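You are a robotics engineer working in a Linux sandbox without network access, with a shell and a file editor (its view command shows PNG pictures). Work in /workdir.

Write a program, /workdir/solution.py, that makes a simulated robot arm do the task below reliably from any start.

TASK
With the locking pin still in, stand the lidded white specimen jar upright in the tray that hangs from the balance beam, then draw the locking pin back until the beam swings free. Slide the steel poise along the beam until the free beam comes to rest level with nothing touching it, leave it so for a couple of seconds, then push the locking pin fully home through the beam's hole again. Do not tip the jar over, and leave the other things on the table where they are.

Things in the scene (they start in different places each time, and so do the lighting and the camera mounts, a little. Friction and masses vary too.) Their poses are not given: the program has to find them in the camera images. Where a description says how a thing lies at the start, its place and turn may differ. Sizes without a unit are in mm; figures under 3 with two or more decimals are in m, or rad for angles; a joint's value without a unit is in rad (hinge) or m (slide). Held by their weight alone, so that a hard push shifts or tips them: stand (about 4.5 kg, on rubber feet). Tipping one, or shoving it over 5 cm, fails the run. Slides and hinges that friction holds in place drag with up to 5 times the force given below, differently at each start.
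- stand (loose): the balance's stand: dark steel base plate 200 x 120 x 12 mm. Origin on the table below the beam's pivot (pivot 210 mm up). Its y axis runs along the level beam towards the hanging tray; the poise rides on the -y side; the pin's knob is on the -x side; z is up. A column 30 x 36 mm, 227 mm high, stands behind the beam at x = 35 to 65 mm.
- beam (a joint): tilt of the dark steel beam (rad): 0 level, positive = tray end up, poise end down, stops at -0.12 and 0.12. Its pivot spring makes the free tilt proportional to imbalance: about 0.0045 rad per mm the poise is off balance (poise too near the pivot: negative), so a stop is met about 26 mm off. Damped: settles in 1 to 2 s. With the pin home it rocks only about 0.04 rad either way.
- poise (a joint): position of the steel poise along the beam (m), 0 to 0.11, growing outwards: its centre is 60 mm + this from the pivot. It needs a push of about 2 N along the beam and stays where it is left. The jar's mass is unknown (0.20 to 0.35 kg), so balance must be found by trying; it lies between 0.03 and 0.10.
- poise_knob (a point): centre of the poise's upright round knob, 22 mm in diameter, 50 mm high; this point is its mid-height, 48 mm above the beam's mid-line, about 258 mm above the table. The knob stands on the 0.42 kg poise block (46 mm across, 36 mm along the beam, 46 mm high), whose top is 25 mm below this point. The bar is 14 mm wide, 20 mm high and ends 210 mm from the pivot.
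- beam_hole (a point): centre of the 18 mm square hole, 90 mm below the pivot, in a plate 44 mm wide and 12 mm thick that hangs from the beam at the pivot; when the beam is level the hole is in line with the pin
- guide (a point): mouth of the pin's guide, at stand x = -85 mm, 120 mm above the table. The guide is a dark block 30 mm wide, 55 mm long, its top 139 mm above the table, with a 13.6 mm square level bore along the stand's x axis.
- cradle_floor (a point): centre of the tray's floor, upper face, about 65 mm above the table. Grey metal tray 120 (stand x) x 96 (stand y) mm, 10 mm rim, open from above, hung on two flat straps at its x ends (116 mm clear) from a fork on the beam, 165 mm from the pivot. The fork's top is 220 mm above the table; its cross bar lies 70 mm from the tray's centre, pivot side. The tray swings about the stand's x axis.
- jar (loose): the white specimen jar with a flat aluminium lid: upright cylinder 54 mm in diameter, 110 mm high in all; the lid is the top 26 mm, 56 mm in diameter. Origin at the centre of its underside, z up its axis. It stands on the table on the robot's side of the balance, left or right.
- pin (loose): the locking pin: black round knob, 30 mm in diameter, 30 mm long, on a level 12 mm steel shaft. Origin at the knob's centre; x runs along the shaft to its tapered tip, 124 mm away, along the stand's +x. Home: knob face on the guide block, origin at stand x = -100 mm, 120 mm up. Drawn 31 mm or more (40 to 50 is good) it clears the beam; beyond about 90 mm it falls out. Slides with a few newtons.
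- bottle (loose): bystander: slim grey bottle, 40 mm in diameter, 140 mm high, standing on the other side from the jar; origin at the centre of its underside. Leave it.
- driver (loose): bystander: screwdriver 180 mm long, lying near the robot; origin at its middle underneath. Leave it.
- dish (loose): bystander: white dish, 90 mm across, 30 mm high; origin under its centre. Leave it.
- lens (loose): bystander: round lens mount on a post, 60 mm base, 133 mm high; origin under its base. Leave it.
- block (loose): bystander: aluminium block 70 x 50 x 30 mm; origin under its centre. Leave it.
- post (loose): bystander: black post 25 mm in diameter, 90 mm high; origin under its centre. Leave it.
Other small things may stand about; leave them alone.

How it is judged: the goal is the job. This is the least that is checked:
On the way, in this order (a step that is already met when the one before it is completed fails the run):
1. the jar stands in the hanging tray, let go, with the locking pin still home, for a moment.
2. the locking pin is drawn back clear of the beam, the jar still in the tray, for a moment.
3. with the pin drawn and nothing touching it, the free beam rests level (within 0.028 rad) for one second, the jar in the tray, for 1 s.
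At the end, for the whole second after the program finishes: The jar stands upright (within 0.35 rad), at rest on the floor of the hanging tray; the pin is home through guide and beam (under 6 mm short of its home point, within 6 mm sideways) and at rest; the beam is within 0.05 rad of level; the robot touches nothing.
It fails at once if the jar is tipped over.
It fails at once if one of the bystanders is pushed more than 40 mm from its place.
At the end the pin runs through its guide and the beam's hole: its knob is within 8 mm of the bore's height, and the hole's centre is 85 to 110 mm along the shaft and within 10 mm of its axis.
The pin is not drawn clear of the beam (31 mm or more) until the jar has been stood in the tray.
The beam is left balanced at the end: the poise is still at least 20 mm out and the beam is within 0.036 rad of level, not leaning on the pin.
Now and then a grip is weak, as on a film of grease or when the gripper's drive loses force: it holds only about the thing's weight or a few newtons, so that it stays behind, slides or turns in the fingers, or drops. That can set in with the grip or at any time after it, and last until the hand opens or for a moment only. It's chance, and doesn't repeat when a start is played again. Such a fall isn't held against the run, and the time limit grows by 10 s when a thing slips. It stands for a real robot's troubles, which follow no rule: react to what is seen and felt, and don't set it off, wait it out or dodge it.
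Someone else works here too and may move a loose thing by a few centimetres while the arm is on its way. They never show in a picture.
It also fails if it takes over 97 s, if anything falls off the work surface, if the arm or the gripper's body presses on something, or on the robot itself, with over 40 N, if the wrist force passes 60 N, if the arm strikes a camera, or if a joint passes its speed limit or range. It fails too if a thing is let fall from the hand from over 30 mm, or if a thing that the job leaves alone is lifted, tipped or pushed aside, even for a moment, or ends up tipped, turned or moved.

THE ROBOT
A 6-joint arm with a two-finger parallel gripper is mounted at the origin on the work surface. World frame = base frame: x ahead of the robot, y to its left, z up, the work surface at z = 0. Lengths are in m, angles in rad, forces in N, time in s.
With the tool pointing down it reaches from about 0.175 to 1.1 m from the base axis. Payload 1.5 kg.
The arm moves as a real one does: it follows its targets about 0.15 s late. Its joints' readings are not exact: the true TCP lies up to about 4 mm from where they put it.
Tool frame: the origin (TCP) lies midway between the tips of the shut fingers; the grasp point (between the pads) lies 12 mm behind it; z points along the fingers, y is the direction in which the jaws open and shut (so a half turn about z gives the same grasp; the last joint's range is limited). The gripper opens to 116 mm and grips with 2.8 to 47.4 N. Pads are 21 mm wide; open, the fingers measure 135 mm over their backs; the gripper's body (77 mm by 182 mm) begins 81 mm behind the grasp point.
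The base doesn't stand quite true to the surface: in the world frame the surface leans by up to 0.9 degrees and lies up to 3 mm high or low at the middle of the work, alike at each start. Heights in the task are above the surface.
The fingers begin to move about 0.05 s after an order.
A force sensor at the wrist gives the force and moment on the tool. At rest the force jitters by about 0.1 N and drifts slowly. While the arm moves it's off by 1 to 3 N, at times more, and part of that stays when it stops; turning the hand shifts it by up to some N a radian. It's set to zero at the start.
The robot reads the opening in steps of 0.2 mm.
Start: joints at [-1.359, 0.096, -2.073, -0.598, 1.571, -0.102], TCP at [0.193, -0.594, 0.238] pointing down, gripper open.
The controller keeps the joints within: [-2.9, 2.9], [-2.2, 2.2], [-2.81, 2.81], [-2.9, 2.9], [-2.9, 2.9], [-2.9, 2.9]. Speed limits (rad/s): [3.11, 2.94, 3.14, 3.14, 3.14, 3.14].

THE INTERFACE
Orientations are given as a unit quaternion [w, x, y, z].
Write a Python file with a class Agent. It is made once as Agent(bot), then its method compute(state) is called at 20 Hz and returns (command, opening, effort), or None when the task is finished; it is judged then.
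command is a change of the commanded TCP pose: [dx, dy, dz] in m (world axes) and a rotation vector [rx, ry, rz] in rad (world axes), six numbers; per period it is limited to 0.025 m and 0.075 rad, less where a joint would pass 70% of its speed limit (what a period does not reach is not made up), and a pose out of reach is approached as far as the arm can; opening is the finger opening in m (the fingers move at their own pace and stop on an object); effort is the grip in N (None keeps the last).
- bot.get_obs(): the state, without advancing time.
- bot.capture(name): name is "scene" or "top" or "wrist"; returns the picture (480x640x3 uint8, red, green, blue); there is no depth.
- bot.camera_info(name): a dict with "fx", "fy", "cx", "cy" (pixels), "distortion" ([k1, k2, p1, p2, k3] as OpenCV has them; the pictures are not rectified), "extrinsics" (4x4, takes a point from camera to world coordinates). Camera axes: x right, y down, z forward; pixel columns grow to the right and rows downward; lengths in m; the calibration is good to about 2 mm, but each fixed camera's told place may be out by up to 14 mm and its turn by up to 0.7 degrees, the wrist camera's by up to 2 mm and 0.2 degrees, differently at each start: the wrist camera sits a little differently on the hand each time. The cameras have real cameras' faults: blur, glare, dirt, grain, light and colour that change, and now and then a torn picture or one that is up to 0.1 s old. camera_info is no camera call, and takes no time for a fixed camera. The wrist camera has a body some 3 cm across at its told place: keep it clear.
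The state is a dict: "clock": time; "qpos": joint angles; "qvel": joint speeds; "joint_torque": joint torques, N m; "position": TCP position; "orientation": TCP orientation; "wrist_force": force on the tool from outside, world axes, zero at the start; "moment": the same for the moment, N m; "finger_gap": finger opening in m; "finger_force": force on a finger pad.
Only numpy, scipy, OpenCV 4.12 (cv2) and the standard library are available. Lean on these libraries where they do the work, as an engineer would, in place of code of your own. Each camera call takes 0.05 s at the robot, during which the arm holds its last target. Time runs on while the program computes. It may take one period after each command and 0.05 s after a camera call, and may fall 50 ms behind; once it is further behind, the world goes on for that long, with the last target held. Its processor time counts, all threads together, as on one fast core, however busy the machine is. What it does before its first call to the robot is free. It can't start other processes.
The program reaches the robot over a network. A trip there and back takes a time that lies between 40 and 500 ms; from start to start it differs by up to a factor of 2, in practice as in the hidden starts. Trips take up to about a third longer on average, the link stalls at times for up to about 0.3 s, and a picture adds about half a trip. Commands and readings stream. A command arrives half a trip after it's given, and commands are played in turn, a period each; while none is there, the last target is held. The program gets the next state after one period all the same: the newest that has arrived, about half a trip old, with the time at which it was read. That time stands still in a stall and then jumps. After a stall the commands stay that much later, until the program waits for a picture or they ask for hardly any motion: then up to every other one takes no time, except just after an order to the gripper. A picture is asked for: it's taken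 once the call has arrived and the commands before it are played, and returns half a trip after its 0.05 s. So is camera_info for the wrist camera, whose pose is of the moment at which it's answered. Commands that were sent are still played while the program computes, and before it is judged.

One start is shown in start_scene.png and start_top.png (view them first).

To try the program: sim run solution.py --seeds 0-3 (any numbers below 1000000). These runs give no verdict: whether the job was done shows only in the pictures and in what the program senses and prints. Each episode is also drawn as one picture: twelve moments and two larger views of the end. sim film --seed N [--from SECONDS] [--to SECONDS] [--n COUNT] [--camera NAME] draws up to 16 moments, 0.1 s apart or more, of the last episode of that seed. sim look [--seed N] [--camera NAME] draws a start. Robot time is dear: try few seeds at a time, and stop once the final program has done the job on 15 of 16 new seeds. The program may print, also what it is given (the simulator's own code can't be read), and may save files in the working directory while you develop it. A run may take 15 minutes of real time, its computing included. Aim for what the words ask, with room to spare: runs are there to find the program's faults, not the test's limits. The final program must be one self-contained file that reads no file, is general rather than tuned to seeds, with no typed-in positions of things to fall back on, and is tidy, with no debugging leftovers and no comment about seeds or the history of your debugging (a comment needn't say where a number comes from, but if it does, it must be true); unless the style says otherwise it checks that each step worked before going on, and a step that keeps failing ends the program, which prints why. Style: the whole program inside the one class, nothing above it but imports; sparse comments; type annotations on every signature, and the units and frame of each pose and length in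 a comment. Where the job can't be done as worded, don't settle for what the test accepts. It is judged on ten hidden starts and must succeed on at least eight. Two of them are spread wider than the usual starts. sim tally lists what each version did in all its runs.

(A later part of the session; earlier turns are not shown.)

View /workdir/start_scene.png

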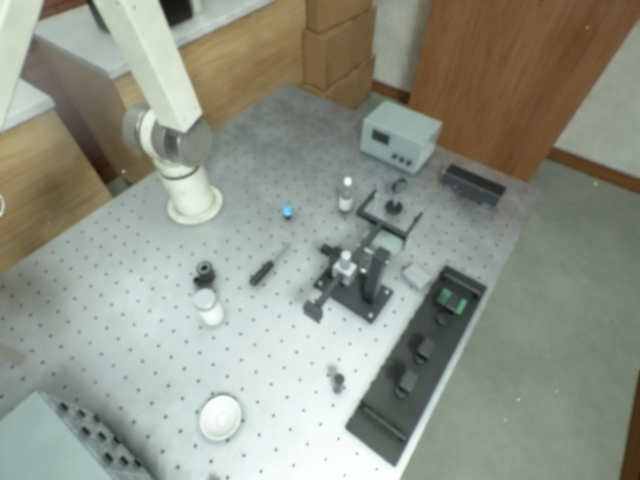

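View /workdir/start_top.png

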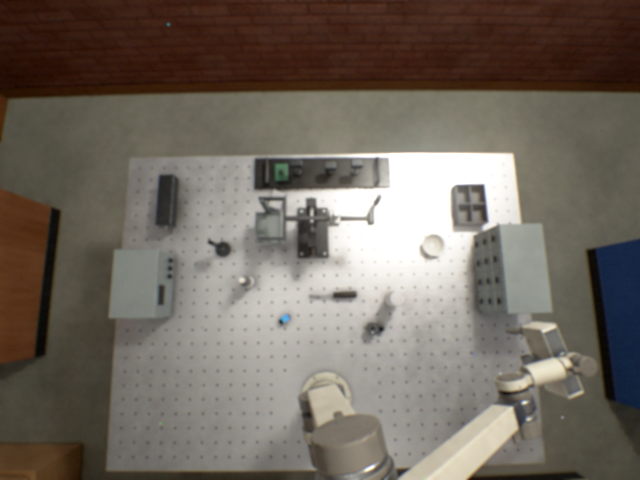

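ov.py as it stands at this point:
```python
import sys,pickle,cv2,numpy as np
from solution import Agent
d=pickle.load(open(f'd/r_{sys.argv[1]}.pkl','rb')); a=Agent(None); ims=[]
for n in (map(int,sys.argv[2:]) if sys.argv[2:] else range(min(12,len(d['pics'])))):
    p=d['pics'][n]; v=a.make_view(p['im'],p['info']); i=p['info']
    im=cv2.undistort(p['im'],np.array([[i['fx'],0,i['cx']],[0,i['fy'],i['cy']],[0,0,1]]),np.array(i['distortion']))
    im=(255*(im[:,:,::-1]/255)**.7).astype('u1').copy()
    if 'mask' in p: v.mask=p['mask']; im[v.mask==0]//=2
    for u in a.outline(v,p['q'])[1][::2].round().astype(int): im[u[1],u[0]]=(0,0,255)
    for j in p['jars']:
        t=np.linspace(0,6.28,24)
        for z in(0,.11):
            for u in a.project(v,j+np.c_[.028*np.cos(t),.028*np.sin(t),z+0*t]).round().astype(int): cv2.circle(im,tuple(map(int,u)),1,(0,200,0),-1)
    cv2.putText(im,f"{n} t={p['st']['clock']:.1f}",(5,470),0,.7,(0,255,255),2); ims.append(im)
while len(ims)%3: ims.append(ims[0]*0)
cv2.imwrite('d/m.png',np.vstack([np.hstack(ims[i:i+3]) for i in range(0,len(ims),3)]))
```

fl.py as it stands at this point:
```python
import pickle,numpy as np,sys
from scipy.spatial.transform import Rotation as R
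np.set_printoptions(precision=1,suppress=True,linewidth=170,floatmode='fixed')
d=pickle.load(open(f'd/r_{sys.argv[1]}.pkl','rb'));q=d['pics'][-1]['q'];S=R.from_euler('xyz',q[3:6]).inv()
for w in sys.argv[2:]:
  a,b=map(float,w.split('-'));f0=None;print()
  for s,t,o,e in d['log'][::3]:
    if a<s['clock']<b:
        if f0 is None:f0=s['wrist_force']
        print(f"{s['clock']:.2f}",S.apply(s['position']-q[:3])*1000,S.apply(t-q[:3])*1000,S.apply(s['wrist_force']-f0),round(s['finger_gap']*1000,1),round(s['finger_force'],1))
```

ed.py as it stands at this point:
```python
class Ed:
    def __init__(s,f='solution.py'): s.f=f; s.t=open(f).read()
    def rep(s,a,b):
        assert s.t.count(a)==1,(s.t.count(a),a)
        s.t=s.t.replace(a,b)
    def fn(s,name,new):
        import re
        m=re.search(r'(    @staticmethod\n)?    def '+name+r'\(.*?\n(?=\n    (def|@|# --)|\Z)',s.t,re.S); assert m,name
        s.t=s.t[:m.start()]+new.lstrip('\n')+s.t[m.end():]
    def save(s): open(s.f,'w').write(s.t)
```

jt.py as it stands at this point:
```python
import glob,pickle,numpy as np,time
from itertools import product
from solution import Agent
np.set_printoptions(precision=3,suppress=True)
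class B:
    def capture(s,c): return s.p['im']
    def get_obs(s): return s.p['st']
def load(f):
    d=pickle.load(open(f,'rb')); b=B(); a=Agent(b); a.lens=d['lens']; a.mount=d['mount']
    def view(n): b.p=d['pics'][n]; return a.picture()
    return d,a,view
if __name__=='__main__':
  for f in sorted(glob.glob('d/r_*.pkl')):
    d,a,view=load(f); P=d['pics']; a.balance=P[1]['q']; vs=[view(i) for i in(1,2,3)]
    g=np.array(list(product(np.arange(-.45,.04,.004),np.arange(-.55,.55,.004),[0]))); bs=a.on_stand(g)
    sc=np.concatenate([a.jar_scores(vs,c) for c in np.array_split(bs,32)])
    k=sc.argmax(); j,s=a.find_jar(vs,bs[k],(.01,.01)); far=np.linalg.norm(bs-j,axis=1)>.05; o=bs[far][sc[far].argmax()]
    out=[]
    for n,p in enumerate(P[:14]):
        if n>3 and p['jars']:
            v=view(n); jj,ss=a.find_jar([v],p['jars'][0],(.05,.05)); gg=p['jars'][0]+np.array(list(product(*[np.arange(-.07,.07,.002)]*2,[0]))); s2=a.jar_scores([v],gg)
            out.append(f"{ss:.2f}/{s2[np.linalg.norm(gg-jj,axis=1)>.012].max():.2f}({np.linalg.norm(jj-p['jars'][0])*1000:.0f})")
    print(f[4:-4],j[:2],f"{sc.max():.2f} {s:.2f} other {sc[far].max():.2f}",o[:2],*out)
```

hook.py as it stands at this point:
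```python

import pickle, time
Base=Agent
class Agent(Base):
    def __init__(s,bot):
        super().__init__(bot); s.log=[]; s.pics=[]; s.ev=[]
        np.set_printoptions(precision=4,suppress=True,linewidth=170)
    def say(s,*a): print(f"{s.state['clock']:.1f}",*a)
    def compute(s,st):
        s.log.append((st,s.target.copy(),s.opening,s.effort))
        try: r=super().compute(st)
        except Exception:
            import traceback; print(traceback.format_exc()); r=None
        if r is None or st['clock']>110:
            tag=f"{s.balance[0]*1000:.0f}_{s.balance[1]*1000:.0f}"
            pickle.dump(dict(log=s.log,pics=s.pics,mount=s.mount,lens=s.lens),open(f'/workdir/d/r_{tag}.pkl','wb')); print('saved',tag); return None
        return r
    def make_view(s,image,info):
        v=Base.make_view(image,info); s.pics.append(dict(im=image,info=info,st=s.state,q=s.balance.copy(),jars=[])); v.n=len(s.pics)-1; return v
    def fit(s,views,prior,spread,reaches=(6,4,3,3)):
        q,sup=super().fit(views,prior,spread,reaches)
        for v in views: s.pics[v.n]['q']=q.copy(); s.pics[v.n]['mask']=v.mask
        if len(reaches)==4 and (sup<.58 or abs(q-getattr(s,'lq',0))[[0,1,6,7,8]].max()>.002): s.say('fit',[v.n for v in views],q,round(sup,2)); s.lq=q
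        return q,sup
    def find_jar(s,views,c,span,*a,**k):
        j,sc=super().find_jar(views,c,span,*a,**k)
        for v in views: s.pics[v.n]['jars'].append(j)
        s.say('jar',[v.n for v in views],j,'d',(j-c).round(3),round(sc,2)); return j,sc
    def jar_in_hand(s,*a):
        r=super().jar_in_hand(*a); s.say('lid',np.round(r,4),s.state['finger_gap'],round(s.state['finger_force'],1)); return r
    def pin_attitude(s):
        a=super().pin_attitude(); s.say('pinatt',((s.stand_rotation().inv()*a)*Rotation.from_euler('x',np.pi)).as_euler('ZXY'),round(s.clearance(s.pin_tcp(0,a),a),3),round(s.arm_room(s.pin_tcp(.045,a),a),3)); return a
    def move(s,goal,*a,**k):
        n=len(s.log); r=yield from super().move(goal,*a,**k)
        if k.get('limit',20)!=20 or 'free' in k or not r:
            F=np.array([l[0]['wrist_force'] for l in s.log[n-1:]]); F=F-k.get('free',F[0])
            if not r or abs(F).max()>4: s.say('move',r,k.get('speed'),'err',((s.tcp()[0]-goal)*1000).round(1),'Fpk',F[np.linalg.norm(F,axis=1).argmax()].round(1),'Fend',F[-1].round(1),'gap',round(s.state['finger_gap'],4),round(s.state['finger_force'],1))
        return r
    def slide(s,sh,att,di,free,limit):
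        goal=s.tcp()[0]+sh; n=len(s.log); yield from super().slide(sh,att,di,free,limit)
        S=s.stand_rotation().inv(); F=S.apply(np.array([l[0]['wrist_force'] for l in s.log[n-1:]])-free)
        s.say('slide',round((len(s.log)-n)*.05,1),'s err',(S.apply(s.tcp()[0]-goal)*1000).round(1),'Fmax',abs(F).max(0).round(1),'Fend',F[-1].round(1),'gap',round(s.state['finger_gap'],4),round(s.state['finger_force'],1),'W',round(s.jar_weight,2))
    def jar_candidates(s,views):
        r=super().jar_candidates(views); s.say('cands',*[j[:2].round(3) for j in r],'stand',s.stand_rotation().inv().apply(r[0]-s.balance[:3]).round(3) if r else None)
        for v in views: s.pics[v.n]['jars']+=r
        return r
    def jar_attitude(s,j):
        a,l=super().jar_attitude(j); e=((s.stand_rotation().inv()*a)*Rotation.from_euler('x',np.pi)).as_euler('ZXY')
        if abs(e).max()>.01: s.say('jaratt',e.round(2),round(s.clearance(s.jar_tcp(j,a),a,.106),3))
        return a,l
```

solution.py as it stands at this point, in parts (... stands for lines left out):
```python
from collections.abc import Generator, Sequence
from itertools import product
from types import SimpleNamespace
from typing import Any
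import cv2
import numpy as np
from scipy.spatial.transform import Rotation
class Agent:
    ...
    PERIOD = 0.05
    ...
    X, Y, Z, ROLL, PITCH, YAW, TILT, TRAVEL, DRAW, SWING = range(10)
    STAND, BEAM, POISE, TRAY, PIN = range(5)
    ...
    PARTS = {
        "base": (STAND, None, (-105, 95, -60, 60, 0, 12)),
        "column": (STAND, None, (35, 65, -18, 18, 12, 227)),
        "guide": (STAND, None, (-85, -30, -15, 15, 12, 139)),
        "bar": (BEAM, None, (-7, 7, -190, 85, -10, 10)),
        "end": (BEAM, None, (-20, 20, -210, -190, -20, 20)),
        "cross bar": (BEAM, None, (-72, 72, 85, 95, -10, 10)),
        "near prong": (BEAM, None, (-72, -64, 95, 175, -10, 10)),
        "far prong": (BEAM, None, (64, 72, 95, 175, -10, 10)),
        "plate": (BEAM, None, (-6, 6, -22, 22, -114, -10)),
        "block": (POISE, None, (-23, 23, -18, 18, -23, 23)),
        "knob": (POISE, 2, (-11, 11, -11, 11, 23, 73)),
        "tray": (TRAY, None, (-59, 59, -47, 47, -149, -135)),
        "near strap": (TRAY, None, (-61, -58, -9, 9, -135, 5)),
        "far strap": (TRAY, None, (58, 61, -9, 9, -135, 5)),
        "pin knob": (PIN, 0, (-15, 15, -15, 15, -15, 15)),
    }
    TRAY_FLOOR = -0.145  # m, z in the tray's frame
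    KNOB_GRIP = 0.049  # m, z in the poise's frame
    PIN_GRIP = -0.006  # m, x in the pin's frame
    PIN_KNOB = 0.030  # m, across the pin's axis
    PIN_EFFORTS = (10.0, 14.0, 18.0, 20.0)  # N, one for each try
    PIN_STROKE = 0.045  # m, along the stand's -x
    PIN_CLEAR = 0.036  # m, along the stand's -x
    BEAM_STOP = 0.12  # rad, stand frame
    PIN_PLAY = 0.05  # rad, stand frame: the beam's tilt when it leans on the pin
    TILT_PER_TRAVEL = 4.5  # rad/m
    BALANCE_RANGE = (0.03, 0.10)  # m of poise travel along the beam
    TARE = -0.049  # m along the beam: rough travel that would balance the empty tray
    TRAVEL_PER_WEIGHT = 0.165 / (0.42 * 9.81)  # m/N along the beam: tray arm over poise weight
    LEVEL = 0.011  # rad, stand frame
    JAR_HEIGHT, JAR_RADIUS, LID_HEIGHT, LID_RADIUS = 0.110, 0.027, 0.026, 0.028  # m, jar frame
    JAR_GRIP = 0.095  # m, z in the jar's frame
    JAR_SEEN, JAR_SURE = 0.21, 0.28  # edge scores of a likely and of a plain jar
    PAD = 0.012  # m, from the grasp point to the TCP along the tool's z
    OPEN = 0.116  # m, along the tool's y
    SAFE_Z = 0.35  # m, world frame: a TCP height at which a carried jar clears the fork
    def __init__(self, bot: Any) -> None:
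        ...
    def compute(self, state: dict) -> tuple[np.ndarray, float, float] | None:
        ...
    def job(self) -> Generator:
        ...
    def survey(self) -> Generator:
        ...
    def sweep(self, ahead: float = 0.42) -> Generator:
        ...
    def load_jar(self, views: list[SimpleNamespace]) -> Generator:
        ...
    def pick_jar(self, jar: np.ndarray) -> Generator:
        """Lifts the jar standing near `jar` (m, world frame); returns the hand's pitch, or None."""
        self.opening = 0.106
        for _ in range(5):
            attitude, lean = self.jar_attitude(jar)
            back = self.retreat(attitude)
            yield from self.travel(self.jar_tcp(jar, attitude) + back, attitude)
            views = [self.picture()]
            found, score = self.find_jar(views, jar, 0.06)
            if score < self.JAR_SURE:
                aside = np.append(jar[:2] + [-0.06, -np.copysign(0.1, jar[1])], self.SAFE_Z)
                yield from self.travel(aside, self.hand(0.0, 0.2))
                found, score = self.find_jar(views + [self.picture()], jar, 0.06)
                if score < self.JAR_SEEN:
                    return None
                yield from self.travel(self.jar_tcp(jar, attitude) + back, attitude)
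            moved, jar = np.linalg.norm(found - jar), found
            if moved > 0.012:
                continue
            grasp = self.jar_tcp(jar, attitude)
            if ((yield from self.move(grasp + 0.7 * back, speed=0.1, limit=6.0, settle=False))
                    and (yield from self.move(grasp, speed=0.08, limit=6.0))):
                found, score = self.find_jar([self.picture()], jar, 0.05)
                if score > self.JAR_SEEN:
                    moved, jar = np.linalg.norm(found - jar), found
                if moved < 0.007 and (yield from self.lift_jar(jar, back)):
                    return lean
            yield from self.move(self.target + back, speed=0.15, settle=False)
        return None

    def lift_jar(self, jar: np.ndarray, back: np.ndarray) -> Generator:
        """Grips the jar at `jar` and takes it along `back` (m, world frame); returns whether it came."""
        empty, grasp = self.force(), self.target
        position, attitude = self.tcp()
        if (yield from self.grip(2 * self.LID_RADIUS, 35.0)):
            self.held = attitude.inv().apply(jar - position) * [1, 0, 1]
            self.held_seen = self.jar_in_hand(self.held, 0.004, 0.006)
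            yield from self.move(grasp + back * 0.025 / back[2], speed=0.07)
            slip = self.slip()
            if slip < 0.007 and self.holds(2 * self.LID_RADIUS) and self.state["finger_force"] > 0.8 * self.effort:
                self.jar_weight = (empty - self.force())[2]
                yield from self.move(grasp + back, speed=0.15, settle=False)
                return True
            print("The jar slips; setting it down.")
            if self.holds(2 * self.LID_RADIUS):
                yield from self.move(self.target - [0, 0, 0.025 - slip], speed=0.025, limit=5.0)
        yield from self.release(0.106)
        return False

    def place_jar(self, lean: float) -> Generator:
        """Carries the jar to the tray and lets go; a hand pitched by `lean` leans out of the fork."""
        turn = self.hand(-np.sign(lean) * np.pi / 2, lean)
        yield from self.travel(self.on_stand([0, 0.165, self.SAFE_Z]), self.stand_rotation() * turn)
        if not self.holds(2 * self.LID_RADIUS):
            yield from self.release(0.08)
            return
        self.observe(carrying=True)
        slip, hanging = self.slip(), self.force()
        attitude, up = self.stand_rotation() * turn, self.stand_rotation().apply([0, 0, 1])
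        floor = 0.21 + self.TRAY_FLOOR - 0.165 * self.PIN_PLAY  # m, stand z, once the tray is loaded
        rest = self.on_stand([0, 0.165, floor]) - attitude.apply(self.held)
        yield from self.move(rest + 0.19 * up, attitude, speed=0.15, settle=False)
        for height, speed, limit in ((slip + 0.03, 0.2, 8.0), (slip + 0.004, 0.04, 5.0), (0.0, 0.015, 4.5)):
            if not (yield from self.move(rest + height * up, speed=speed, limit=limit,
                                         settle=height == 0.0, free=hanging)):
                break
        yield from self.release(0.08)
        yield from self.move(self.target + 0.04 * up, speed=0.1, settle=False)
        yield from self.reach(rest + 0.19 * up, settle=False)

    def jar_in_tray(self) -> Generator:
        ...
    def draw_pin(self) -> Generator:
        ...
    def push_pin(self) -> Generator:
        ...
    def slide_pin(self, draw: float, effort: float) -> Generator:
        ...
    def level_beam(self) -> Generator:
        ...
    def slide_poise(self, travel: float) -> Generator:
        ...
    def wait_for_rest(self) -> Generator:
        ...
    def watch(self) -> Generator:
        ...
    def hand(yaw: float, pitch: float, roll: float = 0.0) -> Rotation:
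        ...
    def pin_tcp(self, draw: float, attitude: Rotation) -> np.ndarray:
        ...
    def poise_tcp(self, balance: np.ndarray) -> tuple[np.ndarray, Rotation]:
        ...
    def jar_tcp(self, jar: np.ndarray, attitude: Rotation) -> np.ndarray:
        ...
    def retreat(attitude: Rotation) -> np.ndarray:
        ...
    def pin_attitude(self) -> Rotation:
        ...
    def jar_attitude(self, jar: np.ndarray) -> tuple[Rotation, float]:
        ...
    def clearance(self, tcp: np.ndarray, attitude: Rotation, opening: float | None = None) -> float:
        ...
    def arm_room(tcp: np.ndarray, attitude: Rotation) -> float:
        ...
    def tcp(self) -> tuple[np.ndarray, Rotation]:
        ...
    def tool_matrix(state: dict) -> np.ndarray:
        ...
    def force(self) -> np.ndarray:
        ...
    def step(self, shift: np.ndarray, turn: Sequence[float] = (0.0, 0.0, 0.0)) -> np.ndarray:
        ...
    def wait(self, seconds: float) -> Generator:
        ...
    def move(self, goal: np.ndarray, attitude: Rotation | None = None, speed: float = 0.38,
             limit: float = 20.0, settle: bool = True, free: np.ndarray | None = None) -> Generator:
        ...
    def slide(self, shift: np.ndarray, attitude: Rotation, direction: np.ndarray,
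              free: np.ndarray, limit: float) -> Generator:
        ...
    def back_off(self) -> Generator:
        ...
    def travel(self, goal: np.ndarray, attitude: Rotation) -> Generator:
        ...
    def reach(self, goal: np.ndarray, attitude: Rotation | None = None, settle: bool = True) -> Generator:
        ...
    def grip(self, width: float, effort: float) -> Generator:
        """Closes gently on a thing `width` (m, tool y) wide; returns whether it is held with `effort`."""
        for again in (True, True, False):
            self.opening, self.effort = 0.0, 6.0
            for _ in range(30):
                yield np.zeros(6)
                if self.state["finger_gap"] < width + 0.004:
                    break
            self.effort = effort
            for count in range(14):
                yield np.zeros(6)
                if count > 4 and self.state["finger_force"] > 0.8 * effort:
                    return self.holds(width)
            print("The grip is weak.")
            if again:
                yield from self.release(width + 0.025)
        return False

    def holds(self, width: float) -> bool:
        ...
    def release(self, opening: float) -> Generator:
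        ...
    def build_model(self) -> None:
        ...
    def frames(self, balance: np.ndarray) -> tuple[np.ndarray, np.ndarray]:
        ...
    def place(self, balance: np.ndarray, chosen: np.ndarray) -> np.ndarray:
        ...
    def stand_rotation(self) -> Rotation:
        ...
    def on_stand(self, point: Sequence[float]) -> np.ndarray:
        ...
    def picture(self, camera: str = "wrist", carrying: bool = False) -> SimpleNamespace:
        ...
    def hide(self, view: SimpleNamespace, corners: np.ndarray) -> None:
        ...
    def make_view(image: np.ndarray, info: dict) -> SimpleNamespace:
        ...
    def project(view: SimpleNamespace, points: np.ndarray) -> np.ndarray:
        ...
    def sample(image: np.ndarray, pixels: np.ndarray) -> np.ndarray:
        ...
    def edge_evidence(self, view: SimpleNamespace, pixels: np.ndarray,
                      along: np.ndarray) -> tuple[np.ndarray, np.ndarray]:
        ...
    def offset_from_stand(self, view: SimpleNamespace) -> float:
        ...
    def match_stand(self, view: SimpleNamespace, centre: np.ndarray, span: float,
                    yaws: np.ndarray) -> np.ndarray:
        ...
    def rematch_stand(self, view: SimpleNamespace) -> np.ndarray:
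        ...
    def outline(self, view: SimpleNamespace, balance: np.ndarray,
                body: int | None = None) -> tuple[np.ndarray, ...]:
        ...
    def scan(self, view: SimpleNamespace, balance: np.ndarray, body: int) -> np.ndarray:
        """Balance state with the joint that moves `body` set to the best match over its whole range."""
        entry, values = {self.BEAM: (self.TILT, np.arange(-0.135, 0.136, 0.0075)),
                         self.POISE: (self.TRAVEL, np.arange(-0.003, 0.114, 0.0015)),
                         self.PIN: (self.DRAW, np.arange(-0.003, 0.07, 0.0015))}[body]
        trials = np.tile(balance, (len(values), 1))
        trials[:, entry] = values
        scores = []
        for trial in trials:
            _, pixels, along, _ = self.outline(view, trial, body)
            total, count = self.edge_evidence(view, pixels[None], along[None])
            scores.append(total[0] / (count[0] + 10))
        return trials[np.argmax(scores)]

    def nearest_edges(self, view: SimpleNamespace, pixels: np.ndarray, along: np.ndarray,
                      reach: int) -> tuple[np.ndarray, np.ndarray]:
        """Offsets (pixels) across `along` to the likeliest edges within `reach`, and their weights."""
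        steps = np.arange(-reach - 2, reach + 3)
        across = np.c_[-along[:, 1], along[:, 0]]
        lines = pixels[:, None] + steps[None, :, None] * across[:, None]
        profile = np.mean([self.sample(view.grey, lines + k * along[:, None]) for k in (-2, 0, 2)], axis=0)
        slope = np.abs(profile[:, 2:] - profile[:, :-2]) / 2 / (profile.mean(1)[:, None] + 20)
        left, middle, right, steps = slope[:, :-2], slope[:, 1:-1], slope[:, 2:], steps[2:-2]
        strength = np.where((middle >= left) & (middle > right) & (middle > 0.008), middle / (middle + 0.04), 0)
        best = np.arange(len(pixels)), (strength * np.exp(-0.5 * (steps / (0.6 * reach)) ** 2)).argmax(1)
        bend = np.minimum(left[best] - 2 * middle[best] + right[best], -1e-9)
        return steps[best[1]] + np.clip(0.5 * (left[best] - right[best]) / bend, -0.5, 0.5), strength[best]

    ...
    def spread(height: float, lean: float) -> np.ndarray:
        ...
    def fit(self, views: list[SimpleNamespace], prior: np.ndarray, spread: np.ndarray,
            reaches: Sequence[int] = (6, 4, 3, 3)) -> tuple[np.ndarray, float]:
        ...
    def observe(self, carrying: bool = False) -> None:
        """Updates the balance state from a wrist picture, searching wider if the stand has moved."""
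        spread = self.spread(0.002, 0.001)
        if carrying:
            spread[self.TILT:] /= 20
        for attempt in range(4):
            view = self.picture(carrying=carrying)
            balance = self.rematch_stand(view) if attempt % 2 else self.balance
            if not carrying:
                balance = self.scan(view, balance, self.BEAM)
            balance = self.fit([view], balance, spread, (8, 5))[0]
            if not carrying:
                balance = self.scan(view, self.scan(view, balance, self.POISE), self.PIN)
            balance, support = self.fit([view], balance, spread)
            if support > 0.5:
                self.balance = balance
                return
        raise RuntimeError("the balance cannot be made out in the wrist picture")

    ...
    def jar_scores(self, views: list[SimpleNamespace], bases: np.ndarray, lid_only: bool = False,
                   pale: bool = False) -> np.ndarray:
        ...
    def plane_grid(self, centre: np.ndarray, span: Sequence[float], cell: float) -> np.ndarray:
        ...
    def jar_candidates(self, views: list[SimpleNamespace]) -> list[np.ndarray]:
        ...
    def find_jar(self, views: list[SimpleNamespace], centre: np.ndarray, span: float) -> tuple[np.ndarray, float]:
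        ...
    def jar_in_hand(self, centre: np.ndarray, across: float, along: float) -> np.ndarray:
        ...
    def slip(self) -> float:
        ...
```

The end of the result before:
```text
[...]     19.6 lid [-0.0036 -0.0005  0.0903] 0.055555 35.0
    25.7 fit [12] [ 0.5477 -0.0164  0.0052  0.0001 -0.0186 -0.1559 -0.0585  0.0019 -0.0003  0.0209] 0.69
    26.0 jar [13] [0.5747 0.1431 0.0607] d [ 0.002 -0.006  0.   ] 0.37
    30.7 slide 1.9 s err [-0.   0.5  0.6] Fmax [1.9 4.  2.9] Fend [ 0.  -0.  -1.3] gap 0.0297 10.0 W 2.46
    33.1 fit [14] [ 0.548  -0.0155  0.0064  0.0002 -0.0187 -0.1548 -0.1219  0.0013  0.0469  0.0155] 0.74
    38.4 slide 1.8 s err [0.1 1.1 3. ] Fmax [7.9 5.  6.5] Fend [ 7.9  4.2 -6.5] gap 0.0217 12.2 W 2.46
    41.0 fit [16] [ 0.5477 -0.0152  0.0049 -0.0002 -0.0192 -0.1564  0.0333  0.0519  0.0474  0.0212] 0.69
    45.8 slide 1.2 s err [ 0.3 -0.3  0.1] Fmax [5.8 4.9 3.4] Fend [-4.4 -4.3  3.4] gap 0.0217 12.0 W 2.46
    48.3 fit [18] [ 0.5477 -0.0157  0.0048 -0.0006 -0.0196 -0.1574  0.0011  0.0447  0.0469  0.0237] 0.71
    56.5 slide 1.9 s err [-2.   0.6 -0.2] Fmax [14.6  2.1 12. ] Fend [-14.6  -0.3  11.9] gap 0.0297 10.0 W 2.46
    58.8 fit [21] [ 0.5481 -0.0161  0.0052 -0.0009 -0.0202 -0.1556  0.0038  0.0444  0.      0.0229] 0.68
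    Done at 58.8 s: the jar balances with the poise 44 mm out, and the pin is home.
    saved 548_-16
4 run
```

```bash
cd /workdir; python3 ov.py 516_-130 5 6 7 8 9 12 15 24 25; cp d/m.png d/m0.png; python3 ov.py 545_-105 5 7 9; python3 -c "
import cv2,numpy as np
cv2.imwrite('d/m.png',np.vstack([cv2.imread('d/m0.png'),cv2.imread('d/m.png')]))"; python3 fl.py 516_-130 19-23.6; sim film --seed 27 --from 11 --to 38 --n 12
```

View /workdir/d/m.png

```text

19.32 [ -22.1 -122.7   83.0] [ -22.2 -122.3   82.4] [0.0 0.0 0.0] 106.0 0.0
19.47 [ -22.1 -122.7   83.0] [ -22.2 -122.3   82.4] [-0.1  0.0 -0.0] 97.0 0.0
19.61 [ -22.1 -122.7   83.0] [ -22.2 -122.3   82.4] [-0.1  0.1  0.0] 78.9 0.0
19.77 [ -22.1 -122.7   83.0] [ -22.2 -122.3   82.4] [-0.1  0.3 -1.2] 58.2 0.0
19.91 [ -22.1 -122.8   83.0] [ -22.2 -122.3   82.4] [-0.1 -0.3  0.2] 55.6 35.0
20.05 [ -22.1 -122.8   83.0] [ -22.2 -122.3   82.4] [ 0.1 -0.3  0.1] 55.6 35.0
20.38 [ -22.1 -122.8   83.0] [ -26.0 -122.3   88.0] [ 0.0 -0.3  0.1] 55.6 35.0
20.52 [ -21.5 -123.3   85.2] [ -31.8 -122.3   96.4] [ 0.3 -0.0 -3.6] 55.6 35.0
20.69 [ -25.9 -122.5   94.3] [ -37.5 -122.3  104.9] [ 0.8  0.5 -2.6] 55.6 35.0
20.84 [ -33.6 -122.4  102.8] [ -39.5 -122.3  107.7] [ 0.1 -0.2 -3.0] 55.6 35.0
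20.98 [ -38.1 -123.0  108.9] [ -39.5 -122.3  107.7] [-0.4 -0.2 -2.3] 55.6 35.0
21.14 [ -39.0 -123.2  109.2] [ -39.5 -122.3  107.7] [ 0.1  0.1 -3.0] 55.6 35.0
21.47 [ -39.0 -123.1  109.0] [ -39.5 -122.3  105.4] [ 0.1  0.1 -2.9] 55.6 35.0
21.62 [ -39.2 -122.9  108.4] [ -39.6 -122.3  101.9] [-0.0 -0.0 -2.3] 55.6 35.0
21.76 [ -40.1 -122.2  104.5] [ -39.6 -122.3   98.4] [ 0.1  0.3 -2.4] 55.6 35.0
21.91 [ -41.0 -121.3   99.9] [ -39.7 -122.3   95.0] [ 0.1 -0.1 -2.8] 55.6 35.0
22.07 [ -41.9 -120.6   95.9] [ -39.7 -122.2   92.7] [-0.2  0.5 -2.7] 55.6 35.0
22.20 [ -41.2 -121.3   93.5] [ -39.7 -122.2   92.7] [ 0.1  0.3 -2.7] 55.6 35.0
22.37 [ -40.1 -122.3   92.9] [ -39.7 -122.2   92.7] [ 0.3  0.0 -2.6] 55.6 35.0
22.52 [ -39.5 -122.5   93.6] [ -39.7 -122.2   92.7] [-0.2  0.1 -0.1] 59.0 0.0
22.67 [ -39.2 -122.8   94.0] [ -39.7 -122.2   92.7] [ 0.1  0.1 -0.1] 77.1 0.0
22.82 [ -39.2 -122.8   94.0] [ -39.7 -122.2   92.7] [ 0.0  0.2 -0.1] 96.8 0.0
22.95 [ -39.2 -122.8   94.0] [ -42.3 -122.2   96.5] [ 0.1  0.2 -0.3] 105.4 0.0
23.10 [ -39.2 -122.8   94.0] [ -54.0 -122.3  113.6] [ 0.1  0.4 -0.1] 106.0 0.0
23.27 [ -42.2 -125.4  100.5] [ -66.3 -122.3  131.6] [ 1.0 -0.3 -0.6] 106.0 0.0
23.42 [ -53.4 -125.8  118.4] [ -78.6 -122.3  149.6] [ 0.8  0.1 -0.1] 106.0 0.0
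23.57 [ -65.7 -126.0  137.1] [ -90.9 -122.3  167.5] [-0.4  0.7  0.2] 106.0 0.0
picture: /workdir/pics/part_0_27.png
```

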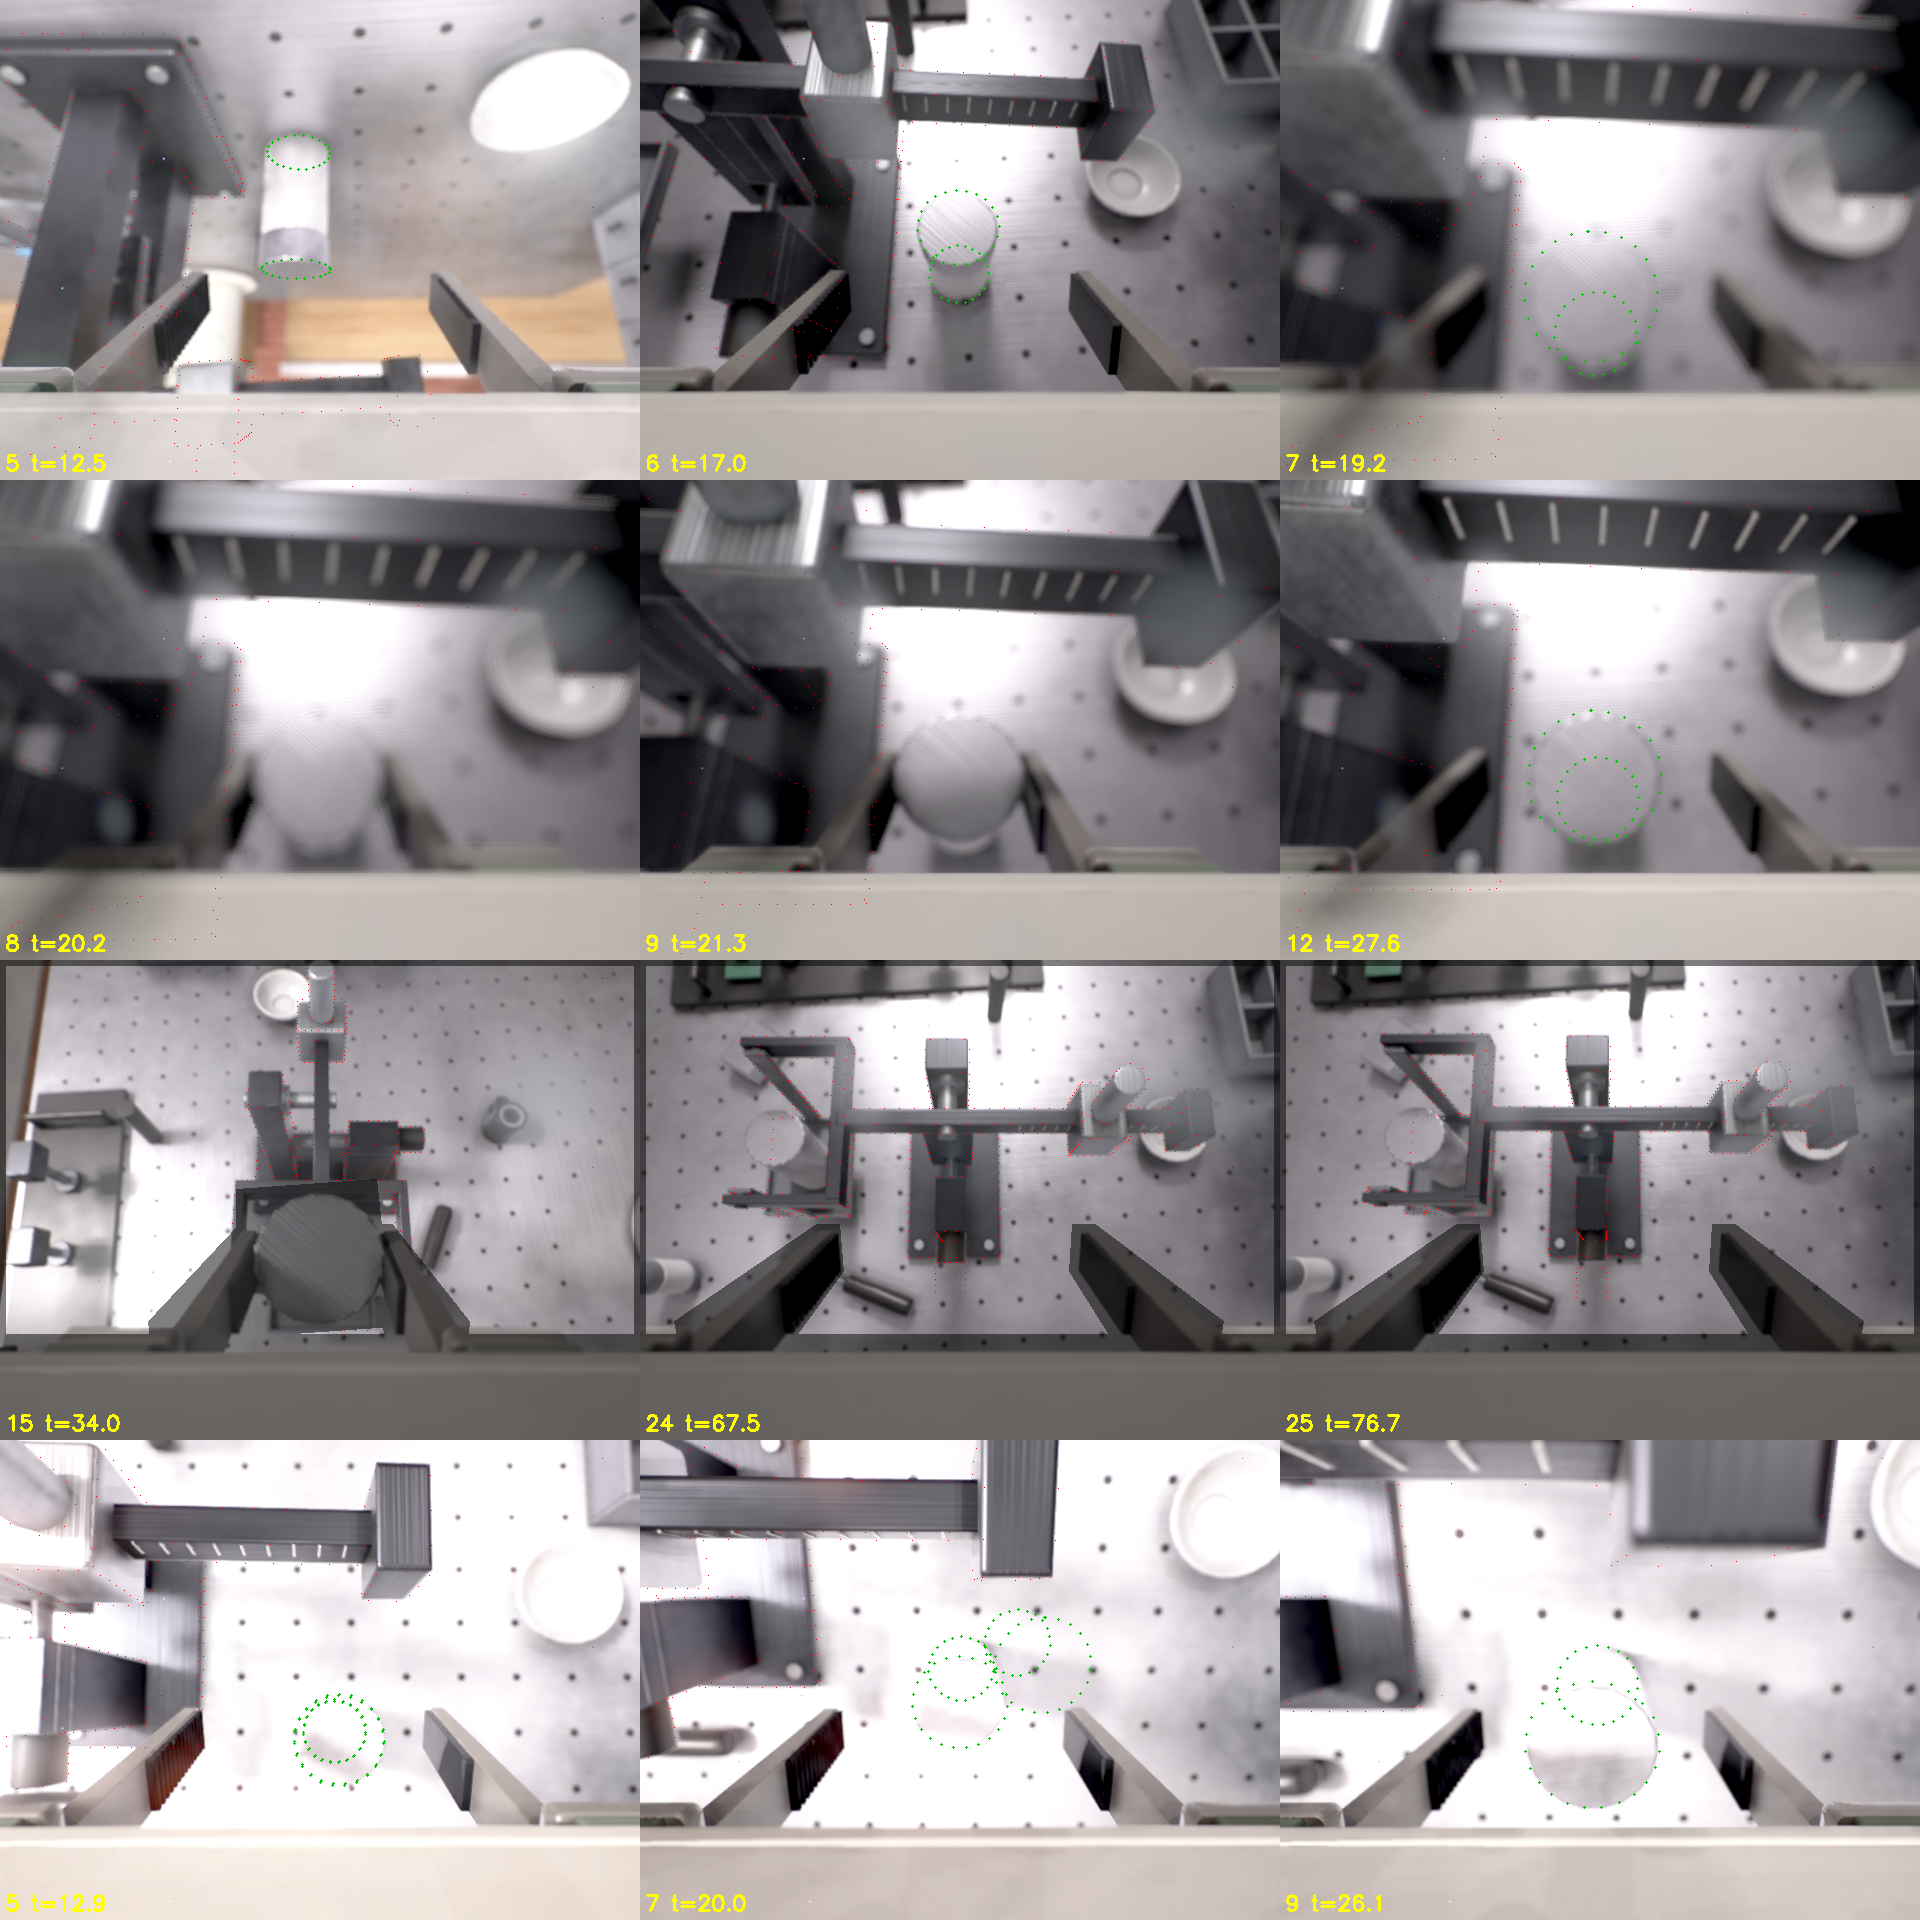

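```bash
cd /workdir; cat > e3.py <<'E'
from ed import Ed
e=Ed()
e.rep('''                         self.POISE: (self.TRAVEL, np.arange(-0.003, 0.114, 0.0015)),
                         self.PIN: (self.DRAW, np.arange(-0.003, 0.07, 0.0015))}[body]''','''                         self.POISE: (self.TRAVEL, np.arange(-0.003, 0.114, 0.0015))}[body]''')
e.rep('''    def nearest_edges(''','''    def scan_pin(self, view: SimpleNamespace, balance: np.ndarray) -> np.ndarray:
        """Balance state with the pin where its black knob stands out most from the table behind it."""
        rotations, origins = self.frames(balance)
        draws = np.arange(-0.001, 0.07, 0.001)
        knobs = origins[self.PIN] - np.outer(draws - balance[self.DRAW], rotations[self.PIN][:, 0])
        shades = []
        for first, last in ((-0.013, 0.013), (-0.0135, -0.009), (-0.022, -0.017)):  # m, x in the pin's frame
            patch = np.array(list(product(np.linspace(first, last, 7), np.linspace(-0.012, 0.012, 9), [0.0])))
            pixels = self.project(view, knobs[:, None] + patch @ rotations[self.PIN].T)
            shades.append(np.log(self.sample(view.grey, pixels) + 20).mean(1))
        whole, end, behind = shades
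        balance = balance.copy()
        balance[self.DRAW] = draws[np.argmax(behind - (whole + end) / 2)]
        return balance

    def nearest_edges(''')
e.rep("self.scan(view, self.scan(view, balance, self.POISE), self.PIN)","self.scan_pin(view, self.scan(view, balance, self.POISE))")
e.rep('''                if count > 4 and self.state["finger_force"] > 0.8 * effort:
                    return self.holds(width)
''','''                if count > 4 and self.state["finger_force"] > 0.8 * effort:
                    return self.holds(width)
            if not self.holds(width):
                break
''')
i=e.t.index("    def jar_in_hand")
e.t=e.t[:i]+'''    def lid_scores(self, centre: np.ndarray, shifts: np.ndarray) -> np.ndarray:
        """Edge scores of the gripped jar's lid, its underside at `centre` (m, tool frame) plus `shifts` (m, world)."""
        view = self.picture()
        position, attitude = self.tcp()
        return self.jar_scores([view], position + attitude.apply(centre) + shifts, lid_only=True)

    def sight_lid(self) -> np.ndarray:
        """The gripped jar's underside (m, tool frame) as its lid shows it."""
        shifts = 0.001 * np.array(list(product(range(-4, 5), range(-4, 5), range(-6, 4))))
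        return self.held + self.attitude.inv().apply(shifts[self.lid_scores(self.held, shifts).argmax()])

    def slip(self) -> float:
        """How far (m, world z) the jar has plainly slid down in the fingers since it was gripped."""
        drops = np.arange(-0.004, 0.027, 0.001)
        scores = self.lid_scores(self.held_seen, np.outer(drops, [0, 0, -1]))
        return float(drops[scores.argmax()]) if scores.max() > scores[drops < 0.0055].max() + 0.1 else 0.0
'''
e.fn('lift_jar','''
    def lift_jar(self, jar: np.ndarray, back: np.ndarray) -> Generator:
        """Grips the jar at `jar` and takes it along `back` (m, world frame); returns whether it came."""
        empty, grasp = self.force(), self.target
        position, attitude = self.tcp()
        if (yield from self.grip(2 * self.LID_RADIUS, 35.0)):
            self.held = attitude.inv().apply(jar - position) * [1, 0, 1]
            self.held_seen = self.sight_lid()
            yield from self.move(grasp + back * 0.022 / back[2], speed=0.06)
            slip, weight = self.slip(), (empty - self.force())[2]
            firm = self.holds(2 * self.LID_RADIUS) and self.state["finger_force"] > 0.8 * self.effort
            if firm and slip == 0.0 and weight > 1.0:
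                self.jar_weight = weight
                yield from self.move(grasp + back, speed=0.15, settle=False)
                return True
            print("The jar slips; setting it down.")
            if self.holds(2 * self.LID_RADIUS):
                yield from self.lower_jar(np.append(self.target[:2], grasp[2]), slip, self.force())
        yield from self.release(0.106)
        return False

    def lower_jar(self, rest: np.ndarray, slip: float, hanging: np.ndarray) -> Generator:
        """Lowers the TCP to `rest` (m, world frame), or until the jar, `slip` (m) lower, is felt to stand."""
        self.effort = 14.0  # so that the pads slide before the jar presses hard
        if self.target[2] > rest[2] + slip + 0.004:
            if not (yield from self.move(rest + [0, 0, slip + 0.004], speed=0.04, limit=5.0,
                                         settle=False, free=hanging)):
                return
        yield from self.move(rest, speed=0.015, limit=4.5, free=hanging)
''')
e.rep('''        for height, speed, limit in ((slip + 0.03, 0.2, 8.0), (slip + 0.004, 0.04, 5.0), (0.0, 0.015, 4.5)):
            if not (yield from self.move(rest + height * up, speed=speed, limit=limit,
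                                         settle=height == 0.0, free=hanging)):
                break
''','''        if (yield from self.move(rest + (slip + 0.03) * up, speed=0.2, limit=8.0, settle=False)):
            yield from self.lower_jar(rest, slip, hanging)
''')
e.rep('''        self.opening = 0.106
        for _ in range(5):''','''        self.opening = 0.106
        confirmed = False
        for _ in range(5):''')
e.rep('''            if score < self.JAR_SURE:
''','''            if score < self.JAR_SURE and confirmed:
                found = jar
            elif score < self.JAR_SURE:
''')
e.rep('''                found, score = self.find_jar(views + [self.picture()], jar, 0.06)
                if score < self.JAR_SEEN:
                    return None
                yield from self.travel(self.jar_tcp(jar, attitude) + back, attitude)
            moved, jar = np.linalg.norm(found - jar), found
''','''                jar, score = self.find_jar(views + [self.picture()], jar, 0.06)
                if score < self.JAR_SEEN:
                    return None
                confirmed = True
                continue
            moved, jar, confirmed = np.linalg.norm(found - jar), found, True
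''')
e.rep('''                    return lean
''','''                    return lean
            confirmed = False
''')
e.save()
h=Ed('hook.py'); h.rep('''    def jar_in_hand(s,*a):
        r=super().jar_in_hand(*a); s.say('lid',np.round(r,4),s.state['finger_gap'],round(s.state['finger_force'],1)); return r''','''    def slip(s):
        r=super().slip()
        if r or s.state['finger_force']<34: s.say('slip',np.round(r,4),s.state['finger_gap'],round(s.state['finger_force'],1))
        return r'''); h.save()
E
python3 e3.py; cat > pt.py <<'E'
from jt import *
from scipy.spatial.transform import Rotation as R
for f in sorted(glob.glob('d/r_*.pkl')):
    d,a,view=load(f); P=d['pics']; out=[];sl=[]; prev=None
    for n,p in enumerate(P):
        if n>4 and 'mask' in p and p['st']['finger_gap']>.11:
            v=view(n); q=p['q']; q1=a.scan_pin(v,q); q2=a.fit([v],q1,a.spread(.002,.001))[0]
            t=a.scan(v,q,a.BEAM)[6]-q[6]; u=a.scan(v,q,a.POISE)[7]-q[7]
            out.append((q[8]*1e3,(q1[8]-q[8])*1e3,(q2[8]-q[8])*1e3,t,u*1e3))
        if n>3 and abs(p['st']['finger_gap']-.0555)<.002 and 'mask' not in p:
            view(n); a.attitude=a.tcp()[1]
            if p['st']['position'][2]<.095:
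                j=[x for x in P[:n] if x['jars']][-1]['jars'][-1]
                a.held=a.attitude.inv().apply(j-a.tcp()[0])*[1,0,1]; a.held_seen=a.sight_lid(); sl.append('|')
            else: sl.append(round(a.slip()*1e3))
    if out: o=np.array(out); print(f,'scan',o[:,1].min().round(1),o[:,1].max().round(1),'fit',o[:,2].min().round(1),o[:,2].max().round(1),'tilt',abs(o[:,3]).max().round(3),'poise',abs(o[:,4]).max().round(1),*sl)
E
OMP_NUM_THREADS=1 python3 pt.py
```

```text
d/r_510_-119.pkl scan -0.3 15.6 fit -0.2 16.8 tilt 0.005 poise 0.6 | 0 0
d/r_511_-119.pkl scan -0.6 17.7 fit -0.1 18.7 tilt 0.005 poise 0.6 | 0 0
d/r_516_-130.pkl scan -37.8 0.5 fit -37.8 0.3 tilt 0.006 poise 1.0 | 0 | 0 0
d/r_531_49.pkl scan -1.1 0.2 fit -0.7 -0.0 tilt 0.005 poise 1.0 | 0 0
d/r_545_-105.pkl scan -0.3 0.8 fit -0.1 0.1 tilt 0.005 poise 0.5 | 0 0
d/r_548_-16.pkl scan -0.7 0.5 fit -0.1 0.1 tilt 0.006 poise 0.6 | 0 0
d/r_555_40.pkl scan -0.7 0.2 fit -0.1 -0.0 tilt 0.004 poise 0.7 | 0 0
d/r_556_22.pkl scan -1.2 -0.4 fit -1.7 0.0 tilt 0.006 poise 0.7 | 0 0
d/r_559_-108.pkl scan -1.9 -0.5 fit -1.2 -0.1 tilt 0.005 poise 1.1 | 0 0
d/r_559_-109.pkl scan -0.7 0.0 fit -0.1 -0.0 tilt 0.006 poise 2.0 | 0
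d/r_563_44.pkl scan 0.1 0.9 fit 0.0 0.2 tilt 0.005 poise 0.8 | 0 0
d/r_588_58.pkl scan -0.7 0.1 fit -0.2 0.1 tilt 0.003 poise 0.9 | 0 0
d/r_596_48.pkl scan 0.1 22.5 fit -0.0 23.1 tilt 0.006 poise 2.9 | 21 | 0 0
d/r_604_96.pkl scan -0.8 0.5 fit -0.2 0.1 tilt 0.013 poise 1.0 | 0 0
d/r_608_41.pkl scan -0.7 0.3 fit -0.3 0.1 tilt 0.004 poise 0.6 | 0 0
d/r_612_31.pkl scan -0.9 0.7 fit -0.2 0.1 tilt 0.005 poise 1.2 | 26 | 0 0
d/r_617_-5.pkl scan -0.4 0.4 fit -0.2 0.1 tilt 0.006 poise 1.3 | 0 0
d/r_633_-60.pkl scan -0.9 -0.5 fit -0.7 -0.1 tilt 0.005 poise 0.4 | 0 0
d/r_635_-2.pkl scan -0.4 0.2 fit -0.1 0.0 tilt 0.008 poise 0.8 | 0 0
d/r_658_159.pkl scan -0.8 0.7 fit -0.2 0.1 tilt 0.007 poise 0.9 | 0 0
d/r_662_-123.pkl scan -0.1 0.2 fit -0.1 0.1 tilt 0.005 poise 1.0 | 0 0
d/r_662_-124.pkl scan -0.8 0.1 fit -0.1 0.1 tilt 0.004 poise 1.1 | 0 0
```

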